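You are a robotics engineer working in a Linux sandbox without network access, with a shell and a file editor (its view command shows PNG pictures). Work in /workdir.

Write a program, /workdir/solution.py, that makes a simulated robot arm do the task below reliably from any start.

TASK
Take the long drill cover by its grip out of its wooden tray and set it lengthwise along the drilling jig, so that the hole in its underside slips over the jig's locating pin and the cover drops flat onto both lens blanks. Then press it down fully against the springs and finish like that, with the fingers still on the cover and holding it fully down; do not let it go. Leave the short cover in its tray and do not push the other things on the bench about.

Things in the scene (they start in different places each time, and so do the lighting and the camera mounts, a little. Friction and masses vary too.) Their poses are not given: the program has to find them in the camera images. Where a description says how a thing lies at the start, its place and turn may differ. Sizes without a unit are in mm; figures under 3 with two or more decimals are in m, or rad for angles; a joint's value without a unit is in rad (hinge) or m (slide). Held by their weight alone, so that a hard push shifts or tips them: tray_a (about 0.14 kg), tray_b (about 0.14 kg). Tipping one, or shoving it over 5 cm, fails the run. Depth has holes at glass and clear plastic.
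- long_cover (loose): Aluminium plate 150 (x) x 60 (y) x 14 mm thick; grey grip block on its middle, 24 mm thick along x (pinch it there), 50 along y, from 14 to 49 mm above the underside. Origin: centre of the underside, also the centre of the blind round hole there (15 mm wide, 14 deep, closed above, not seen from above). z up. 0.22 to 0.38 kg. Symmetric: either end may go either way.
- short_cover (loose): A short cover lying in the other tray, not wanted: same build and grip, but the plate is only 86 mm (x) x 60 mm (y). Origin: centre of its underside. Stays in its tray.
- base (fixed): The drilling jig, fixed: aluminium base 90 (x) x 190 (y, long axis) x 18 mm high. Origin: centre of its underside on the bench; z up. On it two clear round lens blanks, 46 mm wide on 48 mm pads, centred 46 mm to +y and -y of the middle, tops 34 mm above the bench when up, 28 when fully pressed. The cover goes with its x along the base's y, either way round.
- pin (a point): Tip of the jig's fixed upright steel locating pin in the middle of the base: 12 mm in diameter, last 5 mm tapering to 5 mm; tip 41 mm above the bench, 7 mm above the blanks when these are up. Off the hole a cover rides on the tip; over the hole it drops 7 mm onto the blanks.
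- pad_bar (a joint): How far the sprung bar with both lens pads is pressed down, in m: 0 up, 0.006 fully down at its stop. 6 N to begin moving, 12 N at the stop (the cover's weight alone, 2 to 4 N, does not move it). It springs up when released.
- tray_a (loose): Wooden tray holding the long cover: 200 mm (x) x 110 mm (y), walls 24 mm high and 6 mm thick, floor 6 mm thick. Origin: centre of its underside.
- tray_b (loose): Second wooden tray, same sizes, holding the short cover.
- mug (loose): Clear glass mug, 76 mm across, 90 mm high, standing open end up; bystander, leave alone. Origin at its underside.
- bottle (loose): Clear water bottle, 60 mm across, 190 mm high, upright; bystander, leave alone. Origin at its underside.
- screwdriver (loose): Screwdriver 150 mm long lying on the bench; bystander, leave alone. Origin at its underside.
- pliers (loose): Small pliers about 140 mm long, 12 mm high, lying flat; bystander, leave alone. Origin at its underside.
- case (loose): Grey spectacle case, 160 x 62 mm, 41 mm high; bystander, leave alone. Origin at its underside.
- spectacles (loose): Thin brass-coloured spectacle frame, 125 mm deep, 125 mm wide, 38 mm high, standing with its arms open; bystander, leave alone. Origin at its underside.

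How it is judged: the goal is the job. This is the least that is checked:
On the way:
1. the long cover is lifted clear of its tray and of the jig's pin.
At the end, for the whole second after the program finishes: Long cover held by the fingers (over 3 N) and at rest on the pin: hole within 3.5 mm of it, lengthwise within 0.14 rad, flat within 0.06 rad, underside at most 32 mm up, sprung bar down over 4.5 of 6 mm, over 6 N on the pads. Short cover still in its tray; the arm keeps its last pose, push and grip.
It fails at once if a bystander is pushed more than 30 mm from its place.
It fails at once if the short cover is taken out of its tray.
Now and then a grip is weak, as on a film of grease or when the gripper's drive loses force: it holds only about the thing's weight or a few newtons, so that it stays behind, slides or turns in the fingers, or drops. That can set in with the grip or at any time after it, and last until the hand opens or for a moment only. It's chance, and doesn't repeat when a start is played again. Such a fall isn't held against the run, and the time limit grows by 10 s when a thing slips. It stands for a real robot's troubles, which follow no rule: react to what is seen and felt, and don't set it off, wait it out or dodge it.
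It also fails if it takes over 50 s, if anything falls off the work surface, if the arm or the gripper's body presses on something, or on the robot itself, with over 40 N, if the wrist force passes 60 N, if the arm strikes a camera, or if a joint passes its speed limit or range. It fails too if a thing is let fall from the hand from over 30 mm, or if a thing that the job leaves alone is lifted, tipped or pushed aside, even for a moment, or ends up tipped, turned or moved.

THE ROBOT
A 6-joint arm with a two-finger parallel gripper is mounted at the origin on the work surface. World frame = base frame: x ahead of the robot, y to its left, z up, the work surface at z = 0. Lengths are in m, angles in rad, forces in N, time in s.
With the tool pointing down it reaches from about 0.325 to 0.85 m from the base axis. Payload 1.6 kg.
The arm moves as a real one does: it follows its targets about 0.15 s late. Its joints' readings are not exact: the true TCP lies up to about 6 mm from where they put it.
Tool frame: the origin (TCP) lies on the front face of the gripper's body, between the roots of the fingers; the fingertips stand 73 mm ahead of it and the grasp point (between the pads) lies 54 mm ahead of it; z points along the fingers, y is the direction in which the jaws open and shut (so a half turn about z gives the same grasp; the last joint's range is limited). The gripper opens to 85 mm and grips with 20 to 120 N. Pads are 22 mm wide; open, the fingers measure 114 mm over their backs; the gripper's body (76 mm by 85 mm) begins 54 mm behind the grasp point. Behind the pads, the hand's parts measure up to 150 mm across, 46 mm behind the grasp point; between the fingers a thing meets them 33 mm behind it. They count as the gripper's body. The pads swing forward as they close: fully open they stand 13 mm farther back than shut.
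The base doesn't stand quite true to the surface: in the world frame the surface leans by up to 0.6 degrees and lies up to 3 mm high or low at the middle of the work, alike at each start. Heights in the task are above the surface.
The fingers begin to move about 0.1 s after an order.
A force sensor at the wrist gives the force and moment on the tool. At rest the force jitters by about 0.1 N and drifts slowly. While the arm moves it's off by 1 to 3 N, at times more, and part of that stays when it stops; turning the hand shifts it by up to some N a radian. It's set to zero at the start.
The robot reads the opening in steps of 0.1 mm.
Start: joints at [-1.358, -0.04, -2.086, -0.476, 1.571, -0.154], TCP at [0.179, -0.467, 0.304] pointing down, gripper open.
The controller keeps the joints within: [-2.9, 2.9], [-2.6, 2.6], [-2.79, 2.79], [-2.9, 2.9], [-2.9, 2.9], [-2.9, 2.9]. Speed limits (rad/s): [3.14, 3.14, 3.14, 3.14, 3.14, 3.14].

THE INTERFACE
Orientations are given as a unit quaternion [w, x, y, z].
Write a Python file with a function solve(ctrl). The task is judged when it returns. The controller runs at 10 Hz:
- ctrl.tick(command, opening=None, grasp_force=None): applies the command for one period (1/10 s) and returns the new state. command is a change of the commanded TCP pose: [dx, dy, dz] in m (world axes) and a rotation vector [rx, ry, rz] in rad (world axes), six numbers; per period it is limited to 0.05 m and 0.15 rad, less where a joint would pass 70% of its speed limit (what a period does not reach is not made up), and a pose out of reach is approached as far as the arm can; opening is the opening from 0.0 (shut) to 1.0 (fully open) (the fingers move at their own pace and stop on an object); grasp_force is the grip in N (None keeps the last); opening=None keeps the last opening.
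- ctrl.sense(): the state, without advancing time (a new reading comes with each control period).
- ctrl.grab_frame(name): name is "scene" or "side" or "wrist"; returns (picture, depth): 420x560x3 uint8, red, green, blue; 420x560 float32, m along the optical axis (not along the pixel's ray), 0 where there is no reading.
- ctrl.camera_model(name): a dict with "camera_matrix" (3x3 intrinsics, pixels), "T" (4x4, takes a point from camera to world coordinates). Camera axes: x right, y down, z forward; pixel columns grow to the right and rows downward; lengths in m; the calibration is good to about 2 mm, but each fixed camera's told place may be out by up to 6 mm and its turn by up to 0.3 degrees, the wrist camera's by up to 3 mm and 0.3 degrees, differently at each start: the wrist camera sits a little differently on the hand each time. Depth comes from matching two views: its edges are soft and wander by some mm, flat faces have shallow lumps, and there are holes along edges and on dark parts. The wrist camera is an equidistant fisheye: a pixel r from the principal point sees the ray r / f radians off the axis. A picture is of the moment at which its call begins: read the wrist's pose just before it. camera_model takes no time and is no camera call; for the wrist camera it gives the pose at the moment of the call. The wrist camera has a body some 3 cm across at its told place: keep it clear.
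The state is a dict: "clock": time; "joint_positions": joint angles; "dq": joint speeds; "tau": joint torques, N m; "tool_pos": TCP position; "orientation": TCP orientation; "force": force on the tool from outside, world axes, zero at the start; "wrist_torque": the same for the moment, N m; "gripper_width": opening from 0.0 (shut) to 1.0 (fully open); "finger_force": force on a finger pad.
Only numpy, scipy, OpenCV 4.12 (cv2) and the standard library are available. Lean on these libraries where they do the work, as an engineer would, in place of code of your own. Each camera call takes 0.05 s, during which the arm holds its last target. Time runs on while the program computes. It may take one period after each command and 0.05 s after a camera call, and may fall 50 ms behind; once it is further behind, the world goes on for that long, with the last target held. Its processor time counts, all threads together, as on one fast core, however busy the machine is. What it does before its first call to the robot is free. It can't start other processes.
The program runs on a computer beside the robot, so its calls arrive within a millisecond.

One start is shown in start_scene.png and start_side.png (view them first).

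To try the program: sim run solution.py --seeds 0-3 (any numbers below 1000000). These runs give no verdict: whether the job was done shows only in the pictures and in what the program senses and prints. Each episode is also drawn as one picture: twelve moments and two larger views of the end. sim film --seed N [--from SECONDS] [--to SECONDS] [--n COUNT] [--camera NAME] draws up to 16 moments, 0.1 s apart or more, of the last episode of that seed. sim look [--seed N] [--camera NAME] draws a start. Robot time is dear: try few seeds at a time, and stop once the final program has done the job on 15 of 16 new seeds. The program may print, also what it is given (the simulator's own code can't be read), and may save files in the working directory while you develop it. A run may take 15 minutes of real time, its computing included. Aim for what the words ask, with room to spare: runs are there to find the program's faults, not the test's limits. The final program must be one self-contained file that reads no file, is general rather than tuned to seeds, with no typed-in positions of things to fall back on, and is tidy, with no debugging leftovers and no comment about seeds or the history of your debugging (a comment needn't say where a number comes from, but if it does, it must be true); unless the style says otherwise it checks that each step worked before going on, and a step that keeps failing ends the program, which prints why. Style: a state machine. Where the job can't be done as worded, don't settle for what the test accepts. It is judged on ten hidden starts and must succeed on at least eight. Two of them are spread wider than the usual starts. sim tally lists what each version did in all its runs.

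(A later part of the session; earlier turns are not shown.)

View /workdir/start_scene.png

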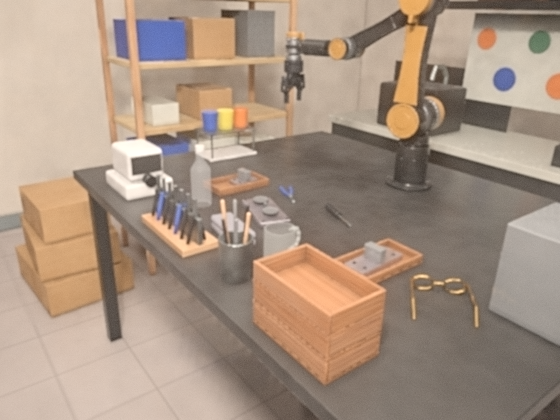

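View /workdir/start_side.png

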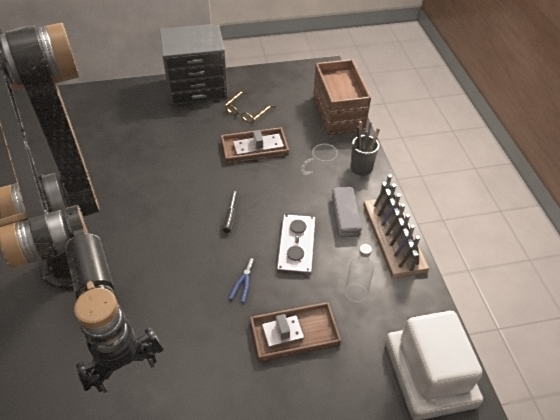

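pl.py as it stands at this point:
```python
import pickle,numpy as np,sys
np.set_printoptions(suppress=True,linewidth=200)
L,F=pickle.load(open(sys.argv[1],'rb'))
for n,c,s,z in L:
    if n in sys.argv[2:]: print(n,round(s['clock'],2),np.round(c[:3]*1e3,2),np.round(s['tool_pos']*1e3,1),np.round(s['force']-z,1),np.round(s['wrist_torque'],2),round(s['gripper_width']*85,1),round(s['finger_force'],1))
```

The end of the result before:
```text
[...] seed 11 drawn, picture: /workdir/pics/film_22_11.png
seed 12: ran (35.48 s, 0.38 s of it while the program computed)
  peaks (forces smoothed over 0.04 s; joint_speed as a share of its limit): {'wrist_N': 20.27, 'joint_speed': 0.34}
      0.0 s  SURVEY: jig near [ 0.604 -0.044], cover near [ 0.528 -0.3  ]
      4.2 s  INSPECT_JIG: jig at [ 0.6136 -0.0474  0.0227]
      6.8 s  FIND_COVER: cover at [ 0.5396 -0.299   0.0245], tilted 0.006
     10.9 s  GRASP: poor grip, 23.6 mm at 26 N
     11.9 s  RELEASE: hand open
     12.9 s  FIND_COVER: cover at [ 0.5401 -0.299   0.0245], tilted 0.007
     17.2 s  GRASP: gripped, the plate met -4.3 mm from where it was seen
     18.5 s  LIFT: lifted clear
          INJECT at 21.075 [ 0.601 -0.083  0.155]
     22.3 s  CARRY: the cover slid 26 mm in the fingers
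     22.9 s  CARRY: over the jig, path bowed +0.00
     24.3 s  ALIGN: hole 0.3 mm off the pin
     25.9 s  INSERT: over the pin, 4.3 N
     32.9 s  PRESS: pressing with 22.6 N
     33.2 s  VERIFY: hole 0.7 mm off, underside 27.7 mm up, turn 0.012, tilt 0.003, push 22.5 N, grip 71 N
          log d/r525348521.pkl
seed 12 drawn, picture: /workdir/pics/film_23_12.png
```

```bash
cd /workdir; python3 pl.py d/r807283472.pkl grasp release| awk '$2>17.8 && $2<19.3 || $2>23.5'; echo; python3 pl.py d/r525348521.pkl grasp release carry insert press| awk '$2>9.9 && $2<11.3 || $2>20.9'; sim film --seed 11 --from 14 --to 22 --n 12 --camera wrist
```

```text
grasp 17.88 [ 0.1   0.06 -0.59] [ 429.5 -170.1  105.4] [-1.9  0.9  4.8] [0.13 0.4  0.05] 36.0 2.7
grasp 17.98 [-0.12 -0.54  2.78] [ 429.7 -170.2  105.4] [-2.1  0.8  6.3] [0.16 0.41 0.04] 36.0 3.3
grasp 18.07 [0. 0. 0.] [ 429.6 -170.2  105.6] [-0.4  0.1 -0.5] [-0.04  0.11  0.03] 36.0 0.0
grasp 18.18 [0. 0. 0.] [ 429.5 -170.2  106.2] [-0.2 -0.  -0.4] [-0.06  0.1   0.01] 36.0 0.0
grasp 18.27 [0. 0. 0.] [ 429.6 -170.2  106.6] [-0.1  0.  -0.4] [-0.05  0.11  0.03] 36.0 0.0
grasp 18.38 [0. 0. 0.] [ 429.6 -170.3  106.9] [-0.1  0.1 -0.3] [-0.05  0.09  0.02] 36.0 0.0
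grasp 18.48 [0. 0. 0.] [ 429.6 -170.4  107.1] [-1.8  1.8  4.5] [0.25 0.31 0.08] 23.2 54.5
grasp 18.57 [0. 0. 0.] [ 429.6 -170.3  107.1] [-0.1  0.  -0.3] [-0.03  0.11  0.05] 23.1 68.9
grasp 18.68 [0. 0. 0.] [ 429.6 -170.3  107.1] [-0.  -0.1 -0.4] [-0.08  0.16  0.03] 23.1 68.7
grasp 18.77 [0. 0. 0.] [ 429.6 -170.3  107.1] [ 0.1 -0.2 -1.5] [-0.13  0.14  0.03] 23.7 14.1
release 18.88 [0. 0. 0.] [ 429.6 -170.3  107.1] [ 0.3 -0.1 -1.1] [-0.1   0.11  0.01] 23.7 11.0
release 18.98 [0. 0. 0.] [ 429.5 -170.4  107.1] [-0.2  0.  -0.5] [-0.05  0.1   0.02] 37.0 0.0
release 19.07 [0. 0. 0.] [ 429.4 -170.4  107.1] [-0.2  0.1 -0.3] [-0.04  0.08  0.02] 51.8 0.0
release 19.18 [-0.42 -0.25  2.55] [ 429.3 -170.5  107.3] [-0.4  0.  -0.6] [-0.06  0.09  0.03] 60.0 0.0
release 19.27 [-1.04 -0.63  6.37] [ 428.8 -170.7  109.2] [ 0.1  0.5 -0.8] [-0.05  0.1   0.  ] 60.0 0.0
grasp 23.52 [ 0.1   0.06 -0.59] [ 432.6 -169.6  105.5] [-2.2  0.6  5.4] [0.12 0.42 0.05] 36.0 2.8
grasp 23.62 [-0.06 -0.37  2.81] [ 432.9 -169.7  105.5] [-2.   0.8  6.7] [0.16 0.44 0.05] 36.0 3.4
grasp 23.73 [0. 0. 0.] [ 432.8 -169.6  105.7] [-0.   0.2 -0.4] [-0.04  0.11  0.01] 36.0 0.0
grasp 23.82 [0. 0. 0.] [ 432.8 -169.6  106.3] [ 0.  -0.  -0.3] [-0.05  0.09  0.03] 36.0 0.0
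grasp 23.93 [0. 0. 0.] [ 432.8 -169.6  106.7] [ 0.   0.1 -0.1] [-0.05  0.09  0.  ] 36.0 0.0
grasp 24.02 [0. 0. 0.] [ 432.9 -169.6  107. ] [-0.1  0.  -0.1] [-0.06  0.1   0.02] 36.0 0.0
grasp 24.12 [0. 0. 0.] [ 433.  -169.6  107.2] [-1.3  2.   4.9] [0.27 0.35 0.1 ] 23.2 54.5
grasp 24.23 [0. 0. 0.] [ 433.  -169.5  107.3] [-0.2  0.1  0.3] [-0.03  0.19  0.01] 23.1 68.9
grasp 24.32 [0. 0. 0.] [ 433.  -169.5  107.3] [ 0.1 -0.1 -0. ] [-0.06  0.16  0.  ] 23.1 68.8
grasp 24.43 [0. 0. 0.] [ 433.  -169.5  107.3] [ 0.4 -0.3  0.1] [-0.13  0.1  -0.01] 23.1 68.8

grasp 9.93 [ 0.  -0.  -0.6] [ 539.2 -298.7   93.6] [-0.1 -0.2  0.2] [-0.03 -0.02  0.01] 36.0 0.0
grasp 10.03 [ 0.  -0.  -0.6] [ 539.3 -298.7   93.2] [-1.3  0.6  3.1] [0.08 0.26 0.01] 36.0 1.3
grasp 10.12 [-0.03  0.14  2.4 ] [ 539.4 -298.8   93.1] [-1.7  0.9  5.1] [0.15 0.4  0.02] 36.0 2.6
grasp 10.22 [0. 0. 0.] [ 539.3 -298.7   93.2] [ 1.4 -0.9  1.9] [-0.18 -0.24  0.03] 36.0 1.0
grasp 10.32 [0. 0. 0.] [ 539.1 -298.5   93.2] [ 0.7 -0.3  0.3] [-0.07 -0.06  0.03] 36.0 0.2
grasp 10.43 [0. 0. 0.] [ 539.  -298.4   93.3] [-0.1  0.  -0. ] [-0.01 -0.01  0.01] 36.0 0.0
grasp 10.53 [0. 0. 0.] [ 539.  -298.4   93.8] [-0.1 -0.1  0.1] [-0.03 -0.02  0.02] 36.0 0.0
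grasp 10.62 [0. 0. 0.] [ 539.1 -298.5   94.3] [-3.2  1.4  6.3] [0.19 0.49 0.03] 23.2 55.3
grasp 10.72 [0. 0. 0.] [ 539.1 -298.4   94.3] [ 0.4 -0.6  0. ] [-0.1   0.05  0.05] 23.1 71.5
grasp 10.82 [0. 0. 0.] [ 539.1 -298.4   94.3] [ 0.5 -0.5 -0.8] [-0.12  0.03  0.04] 23.1 71.1
grasp 10.93 [0. 0. 0.] [ 539.  -298.4   94.2] [ 0.3 -0.4 -1.3] [-0.05 -0.02  0.02] 23.6 25.9
release 11.03 [0. 0. 0.] [ 539.1 -298.4   94.2] [ 0.2 -0.4 -1.8] [-0.05 -0.02  0.03] 23.6 22.8
release 11.12 [0. 0. 0.] [ 539.1 -298.4   94.5] [-0.1 -0.2  0.1] [-0.02 -0.01  0.01] 36.8 0.0
release 11.22 [0. 0. 0.] [ 539.1 -298.4   94.6] [-0.1 -0.2  0.1] [-0.02 -0.02  0.01] 51.6 0.0
carry 20.93 [ 4.03 13.89 -0.06] [597.2 -97.6 155.2] [-0.1 -0.1 -3.3] [ 0.06  0.02 -0.01] 23.3 50.5
carry 21.07 [ 3.51 12.1  -0.05] [601.3 -83.2 155.2] [ 0.4 -1.4 -3.2] [ 0.05  0.02 -0.04] 23.3 50.4
carry 21.23 [ 2.9   9.98 -0.04] [604.9 -71.  155. ] [ 1.   0.1 -2.9] [ 0.35 -0.06 -0.04] 23.3 50.4
carry 21.38 [ 2.19  7.53 -0.03] [608.3 -63.7 155.7] [ 0.2 -1.5  0. ] [ 0.07 -0.   -0.04] 32.0 0.1
carry 21.48 [0. 0. 0.] [609.8 -57.1 154.8] [ 1.6 -1.5  0.5] [ 0.07  0.01 -0.04] 32.0 0.0
carry 21.57 [0. 0. 0.] [610.5 -53.1 154. ] [ 0.3 -1.3 -3.9] [ 0.14  0.04 -0.04] 21.5 71.3
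carry 21.68 [0. 0. 0.] [610.3 -52.7 153.1] [ 0.6 -1.4 -2.3] [ 0.13  0.02 -0.05] 21.5 71.0
carry 21.77 [0. 0. 0.] [610.4 -52.9 153.2] [ 0.8 -1.3 -2.9] [ 0.14 -0.04 -0.04] 21.5 70.9
carry 21.93 [ 0.   -0.    2.82] [610.5 -53.  153.3] [ 0.4  0.2 -0.1] [ 0.15 -0.06 -0.04] 21.5 70.9
carry 22.02 [0.   0.   6.71] [610.2 -53.  153.9] [ 0.5 -0.  -1. ] [ 0.11 -0.02 -0.04] 21.5 70.9
carry 22.12 [0.   0.   8.01] [610.2 -53.4 159.2] [ 0.1 -0.1 -1.2] [ 0.05  0.04 -0.03] 21.5 70.9
carry 22.23 [0.   0.   6.71] [610.5 -53.8 167.2] [ 0.1 -0.3 -0.4] [ 0.04  0.01 -0.02] 21.5 70.9
carry 22.32 [0.   0.   2.82] [610.7 -54.  174.6] [-0.2 -0.6 -0.2] [ 0.03  0.01 -0.03] 21.5 70.9
carry 22.43 [-0.19  1.51 -0.02] [610.8 -54.  179. ] [ 0.4 -0.2 -0.2] [ 0.05  0.02 -0.04] 21.5 70.9
carry 22.57 [-0.43  3.32 -0.05] [611.  -54.1 181. ] [ 0.2 -0.9 -0.9] [ 0.06  0.01 -0.05] 21.5 70.9
carry 22.73 [-0.43  3.32 -0.05] [610.5 -50.6 181.4] [ 0.1  0.5 -0.8] [ 0.33 -0.02 -0.03] 21.5 70.9
carry 22.88 [-0.19  1.51 -0.02] [610.1 -45.7 181.9] [ 0.3 -0.6 -0.5] [ 0.12  0.04 -0.02] 21.5 70.9
insert 24.43 [ 0.   0.  -0.9] [608.5 -44.  161.8] [-0.1 -0.   0.1] [ 0.12  0.06 -0.04] 21.5 70.9
insert 24.52 [ 0.   0.  -0.9] [608.5 -44.  161.1] [ 0.  -0.   0.2] [ 0.15  0.08 -0.04] 21.5 70.9
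insert 24.62 [ 0.   0.  -0.9] [608.4 -44.  160.3] [ 0.1 -0.   0.4] [ 0.14  0.06 -0.04] 21.5 70.9
insert 24.73 [ 0.   0.  -0.9] [608.4 -44.  159.4] [ 0.1 -0.   0.5] [ 0.14  0.06 -0.04] 21.5 70.9
insert 24.82 [ 0.   0.  -0.9] [608.4 -44.  158.5] [-0.1  0.   0.3] [ 0.14  0.06 -0.04] 21.5 70.9
insert 24.93 [ 0.   0.  -0.9] [608.4 -44.  157.6] [0.2 0.1 0. ] [ 0.14  0.06 -0.06] 21.5 70.9
insert 25.02 [ 0.   0.  -0.9] [608.4 -44.  156.7] [ 0.1 -0.2 -0.1] [ 0.15  0.06 -0.04] 21.5 70.9
insert 25.12 [ 0.   0.  -0.9] [608.4 -44.  155.8] [-0.1  0.1  0.1] [ 0.15  0.06 -0.03] 21.5 70.9
insert 25.23 [ 0.   0.  -0.9] [608.5 -44.  154.9] [-0.3 -0.  -0.1] [ 0.15  0.06 -0.02] 21.5 70.9
insert 25.32 [ 0.   0.  -0.9] [608.4 -44.  154. ] [-0.1 -0.3 -0.1] [ 0.12  0.05 -0.02] 21.5 70.9
insert 25.43 [ 0.   0.  -0.9] [608.5 -44.  153.1] [-0.3 -0.2 -0.4] [ 0.15  0.07 -0.03] 21.5 70.9
insert 25.52 [ 0.   0.  -0.9] [608.5 -44.  152.2] [-0.3 -0.   0.1] [ 0.13  0.07 -0.04] 21.5 70.9
insert 25.62 [ 0.   0.  -0.9] [608.5 -44.  151.3] [0.1 0.2 0.3] [ 0.15  0.04 -0.02] 21.5 70.9
insert 25.73 [ 0.   0.  -0.9] [608.6 -43.9 150.5] [0.3 0.7 0.3] [ 0.24 -0.07 -0.01] 21.5 70.9
insert 25.82 [ 0.   0.  -0.9] [608.6 -43.9 149.6] [0.4 0.9 0.3] [ 0.31 -0.14 -0.01] 21.5 70.9
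insert 25.93 [ 0.   0.  -0.9] [608.7 -43.9 148.9] [-1.   2.3  4.3] [ 0.46  0.2  -0.02] 21.5 71.4
press 26.02 [ 0.    0.   -0.62] [608.8 -43.9 148.4] [-2.6  2.2  5.9] [ 0.46  0.54 -0.05] 21.5 71.6
press 26.12 [-0.01  0.01 -0.57] [608.8 -43.9 147.7] [-2.4  2.   6.8] [ 0.47  0.54 -0.06] 21.5 71.6
press 26.23 [-0.    0.   -0.55] [608.8 -43.9 147. ] [-2.5  1.9  7.5] [ 0.48  0.55 -0.06] 21.5 71.7
press 26.32 [-0.    0.   -0.53] [608.8 -43.9 146.4] [-2.5  1.9  8.2] [ 0.49  0.54 -0.05] 21.5 71.8
press 26.43 [-0.   0.  -0.5] [608.8 -43.9 145.8] [-2.3  2.   8.5] [ 0.49  0.51 -0.05] 21.5 71.9
press 26.52 [ 0.   0.  -0.5] [608.8 -43.9 145.3] [-2.4  2.   9.2] [ 0.48  0.52 -0.05] 21.5 72.0
press 26.62 [-0.    0.   -0.47] [608.8 -43.9 144.8] [-2.8  2.1 10. ] [ 0.51  0.58 -0.06] 21.5 72.0
press 26.73 [-0.01  0.01 -0.45] [608.8 -43.9 144.4] [-3.2  2.4 10.3] [ 0.5   0.64 -0.05] 21.5 72.1
press 26.82 [-0.02  0.02 -0.44] [608.8 -43.9 144. ] [-3.7  2.4 10.5] [ 0.51  0.71 -0.06] 21.5 72.1
press 26.93 [-0.03  0.02 -0.43] [608.8 -43.9 143.6] [-3.9  2.4 11.2] [ 0.52  0.76 -0.05] 21.5 72.2
press 27.02 [-0.04  0.02 -0.42] [608.8 -43.9 143.2] [-4.   2.7 11.3] [ 0.51  0.79 -0.05] 21.5 72.2
press 27.12 [-0.04  0.03 -0.41] [608.8 -43.9 142.9] [-4.1  2.8 11.7] [ 0.53  0.83 -0.06] 21.5 72.3
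press 27.23 [-0.05  0.03 -0.4 ] [608.9 -43.9 142.8] [-7.6  3.4 16.1] [ 0.56  1.51 -0.08] 21.5 72.9
press 27.32 [-0.14  0.07 -0.27] [608.9 -44.  142.8] [-9.5  3.5 19.1] [ 0.61  1.93 -0.14] 21.5 73.2
press 27.43 [-0.2   0.07 -0.18] [608.9 -44.  142.8] [-10.5   3.6  20.5] [ 0.6   2.08 -0.14] 21.5 73.4
press 27.52 [-0.23  0.08 -0.13] [608.9 -43.9 142.8] [-10.2   3.7  20.8] [ 0.6   2.03 -0.12] 21.5 73.4
press 27.62 [-0.22  0.08 -0.13] [608.8 -43.9 142.8] [-9.4  3.6 20.8] [ 0.58  1.89 -0.11] 21.5 73.5
press 27.73 [-0.2   0.08 -0.13] [608.7 -43.9 142.8] [-8.9  3.5 20.8] [ 0.55  1.72 -0.13] 21.5 73.5
press 27.82 [-0.18  0.07 -0.12] [608.6 -43.9 142.7] [-7.9  3.4 20.9] [ 0.55  1.59 -0.11] 21.5 73.5
press 27.93 [-0.15  0.07 -0.12] [608.5 -43.9 142.7] [-7.1  3.2 20.6] [ 0.52  1.39 -0.1 ] 21.5 73.5
press 28.02 [-0.13  0.06 -0.13] [608.5 -43.9 142.7] [-6.1  3.2 20.2] [ 0.49  1.22 -0.1 ] 21.5 73.4
press 28.12 [-0.1   0.05 -0.14] [608.4 -43.9 142.7] [-5.3  3.  20.1] [ 0.49  1.07 -0.06] 21.5 73.4
press 28.23 [-0.08  0.05 -0.15] [608.4 -43.9 142.7] [-4.7  2.9 19.6] [ 0.47  0.95 -0.07] 21.5 73.3
press 28.32 [-0.06  0.04 -0.16] [608.4 -43.8 142.7] [-4.6  2.8 20. ] [ 0.48  0.97 -0.05] 21.5 73.4
press 28.43 [-0.06  0.04 -0.15] [608.4 -43.8 142.7] [-5.3  3.  21.1] [ 0.48  1.06 -0.09] 21.5 73.5
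press 28.52 [-0.08  0.05 -0.12] [608.3 -43.8 142.7] [-5.9  3.2 21.8] [ 0.5   1.18 -0.09] 21.5 73.6
press 28.62 [-0.09  0.05 -0.1 ] [608.3 -43.8 142.7] [-5.9  3.1 22.3] [ 0.51  1.19 -0.09] 21.5 73.6
press 28.73 [-0.1   0.05 -0.08] [608.3 -43.8 142.7] [-5.5  3.  22.4] [ 0.5   1.15 -0.08] 21.5 73.6
press 28.82 [-0.08  0.05 -0.08] [608.3 -43.8 142.5] [ 1.7  2.3 14.9] [ 0.55 -0.38 -0.27] 21.5 74.0
press 28.93 [ 0.   0.  -0.3] [608.2 -43.8 142.2] [ 1.   2.2 15.5] [ 0.53 -0.24 -0.28] 21.5 75.1
press 29.02 [ 0.    0.   -0.28] [608.2 -43.8 141.9] [ 0.9  2.4 15.9] [ 0.51 -0.21 -0.3 ] 21.5 76.0
press 29.12 [ 0.    0.   -0.27] [608.1 -43.8 141.6] [ 0.6  2.3 16. ] [ 0.51 -0.16 -0.32] 21.5 76.9
press 29.23 [ 0.    0.   -0.27] [608.  -43.8 141. ] [ 1.   1.4 13.5] [ 0.48 -0.31 -0.29] 22.0 64.0
press 29.32 [ 0.    0.   -0.34] [607.8 -43.8 140.5] [ 1.   1.5 13.5] [ 0.49 -0.23 -0.3 ] 22.0 63.7
press 29.43 [ 0.    0.   -0.35] [607.8 -43.8 140.1] [ 0.3  1.4 13.6] [ 0.47 -0.19 -0.32] 22.1 63.7
press 29.52 [ 0.    0.   -0.34] [607.8 -43.8 139.7] [ 0.1  1.2 13.7] [ 0.45 -0.16 -0.32] 22.1 63.7
press 29.62 [ 0.    0.   -0.34] [607.7 -43.8 139.4] [ 0.1  1.  13.5] [ 0.43 -0.13 -0.3 ] 22.1 63.7
press 29.73 [ 0.    0.   -0.34] [607.7 -43.8 139. ] [-0.2  0.8 13.5] [ 0.41 -0.12 -0.32] 22.2 63.7
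press 29.82 [ 0.    0.   -0.35] [607.7 -43.8 138.7] [-0.1  0.6 13.4] [ 0.4  -0.11 -0.33] 22.2 63.7
press 29.93 [ 0.    0.   -0.35] [607.7 -43.8 138.3] [-0.1  0.3 13.5] [ 0.38 -0.1  -0.33] 22.2 63.7
press 30.02 [ 0.    0.   -0.34] [607.7 -43.8 138. ] [-0.   0.3 13.5] [ 0.4  -0.1  -0.35] 22.2 63.7
press 30.12 [ 0.    0.   -0.34] [607.7 -43.8 137.6] [-0.1  0.3 13.5] [ 0.42 -0.09 -0.35] 22.2 63.7
press 30.23 [ 0.    0.   -0.35] [607.7 -43.8 137.3] [-0.2  0.5 13.3] [ 0.42 -0.11 -0.34] 22.3 63.7
press 30.32 [ 0.    0.   -0.35] [607.7 -43.8 137. ] [-0.1  0.3 13.4] [ 0.44 -0.11 -0.35] 22.3 63.7
press 30.43 [ 0.    0.   -0.35] [607.7 -43.8 136.6] [-0.2  0.1 13.3] [ 0.49 -0.11 -0.34] 22.3 63.7
press 30.52 [ 0.    0.   -0.35] [607.7 -43.8 136.2] [-0.2  0.3 13.5] [ 0.49 -0.12 -0.31] 22.3 63.7
press 30.62 [ 0.    0.   -0.35] [607.7 -43.9 135.9] [-0.2  0.1 13.3] [ 0.51 -0.16 -0.27] 22.5 63.7
press 30.73 [ 0.    0.   -0.35] [607.8 -43.9 135.6] [-0.3  0.4 13.8] [ 0.55 -0.13 -0.29] 22.5 63.7
press 30.82 [ 0.    0.   -0.34] [607.8 -43.9 135.2] [-0.2  0.5 13.4] [ 0.53 -0.16 -0.23] 22.5 63.7
press 30.93 [ 0.    0.   -0.35] [607.8 -43.9 134.9] [-0.4  0.1 13.7] [ 0.57 -0.13 -0.25] 22.5 63.7
press 31.02 [ 0.    0.   -0.34] [607.8 -43.9 134.5] [-0.2  0.4 13.5] [ 0.58 -0.14 -0.27] 22.5 63.7
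press 31.12 [ 0.    0.   -0.35] [607.8 -43.9 134.2] [-0.3  0.3 13.8] [ 0.59 -0.15 -0.25] 22.6 63.7
press 31.23 [ 0.    0.   -0.33] [607.8 -43.9 133.9] [ 0.1  0.2 13.5] [ 0.62 -0.16 -0.22] 22.6 63.7
press 31.32 [ 0.    0.   -0.35] [607.8 -43.9 133.5] [-0.  -0.  13.6] [ 0.64 -0.17 -0.2 ] 22.6 63.7
press 31.43 [ 0.    0.   -0.34] [607.8 -44.  133.2] [ 0.1 -0.  13.5] [ 0.65 -0.22 -0.16] 22.6 63.7
press 31.52 [ 0.    0.   -0.35] [607.8 -44.  132.9] [-0.1 -0.1 13.5] [ 0.68 -0.2  -0.16] 22.6 63.7
press 31.62 [ 0.    0.   -0.34] [607.8 -44.  132.5] [-0.1 -0.1 13.7] [ 0.69 -0.18 -0.16] 22.7 63.7
press 31.73 [ 0.    0.   -0.34] [607.8 -44.  132.2] [-0.1 -0.2 13.7] [ 0.72 -0.19 -0.16] 22.7 63.7
press 31.82 [ 0.    0.   -0.34] [607.8 -44.  131.8] [ 0.  -0.3 13.7] [ 0.74 -0.19 -0.16] 22.7 63.7
press 31.93 [ 0.    0.   -0.34] [607.8 -44.  131.5] [ 0.  -0.5 13.9] [ 0.77 -0.19 -0.16] 22.7 63.7
press 32.02 [ 0.    0.   -0.33] [607.8 -44.  131.1] [-0.1 -0.  13.7] [ 0.8  -0.2  -0.16] 22.7 63.7
press 32.12 [ 0.    0.   -0.34] [607.8 -44.  130.8] [ 0.2  0.1 13.7] [ 0.83 -0.21 -0.14] 22.7 63.7
press 32.23 [ 0.    0.   -0.34] [607.9 -44.  130.7] [-2.3 -0.3 17.1] [ 0.91  0.24 -0.06] 22.6 70.2
press 32.33 [ 0.    0.   -0.24] [608.  -44.  130.7] [-4.5 -0.2 19.6] [ 0.92  0.65 -0.05] 22.6 70.8
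press 32.42 [-0.04 -0.   -0.16] [608.1 -44.  130.6] [-5.  -0.1 20.6] [ 0.93  0.73 -0.04] 22.6 71.0
press 32.52 [-0.06 -0.   -0.13] [608.1 -44.  130.6] [-5.8  0.1 21.7] [ 0.95  0.9  -0.05] 22.6 71.2
press 32.62 [-0.08  0.   -0.1 ] [608.1 -44.1 130.6] [-6.3  0.3 22.6] [ 0.96  0.99 -0.08] 22.6 71.4
press 32.73 [-0.1   0.01 -0.07] [608.1 -44.  130.6] [-6.2  0.2 22.9] [ 0.95  1.02 -0.07] 22.6 71.4
press 32.83 [-0.09  0.   -0.06] [608.  -44.  130.6] [-5.8  0.1 22.8] [ 0.94  0.92 -0.05] 22.6 71.4
press 32.92 [-0.08  0.   -0.06] [608.  -44.  130.6] [-5.4  0.1 22.6] [ 0.94  0.82 -0.05] 22.6 71.4
picture: /workdir/pics/part_0_11.png
```

View /workdir/pics/part_0_11.png

```bash
cd /workdir; cat > ff.py <<'E'
import pickle,sys,numpy as np
for f in sys.argv[1:]:
    L,F=pickle.load(open(f,'rb'));last=None;o=[]
    for n,c,s,z in L:
        v=s['finger_force']
        if n in('lift','carry','align','insert','press','verify') and (last is None or abs(v-last)>3): o.append(f"{n}@{s['clock']:.1f}:{v:.0f}");last=v
    print(f,*o)
E
python3 ff.py $(ls -tr d/r*.pkl)
```

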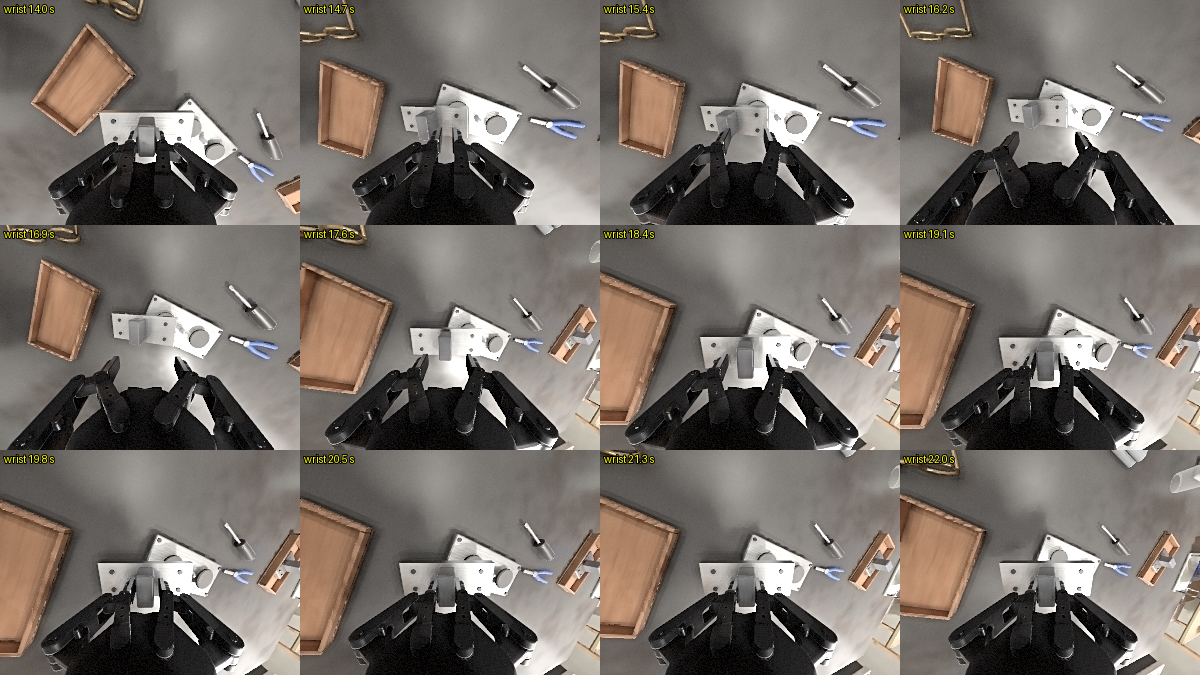

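```text
d/r912664826.pkl lift@10.5:73 lift@10.7:68 carry@12.3:65 press@20.0:68 press@20.4:73 press@20.7:66
d/r913481749.pkl lift@10.3:77 lift@10.5:74 press@19.2:77
d/r258093744.pkl lift@11.8:71
d/r448221579.pkl lift@11.6:69
d/r312326381.pkl lift@11.4:69 carry@13.2:73
d/r279218107.pkl lift@10.6:70
d/r961671433.pkl lift@11.0:71
d/r168690457.pkl lift@11.6:70
d/r484346321.pkl lift@10.9:69 lift@11.8:65
d/r67716170.pkl lift@11.0:70
d/r807283472.pkl lift@10.8:69 carry@12.9:0 lift@24.6:69 press@32.2:72
d/r808005481.pkl lift@10.9:70 carry@14.5:0 lift@20.7:69 press@28.4:73
d/r525348521.pkl lift@17.3:70 lift@17.5:51 carry@21.4:0 carry@21.6:71 press@28.9:75 press@29.2:64 press@32.2:70
```

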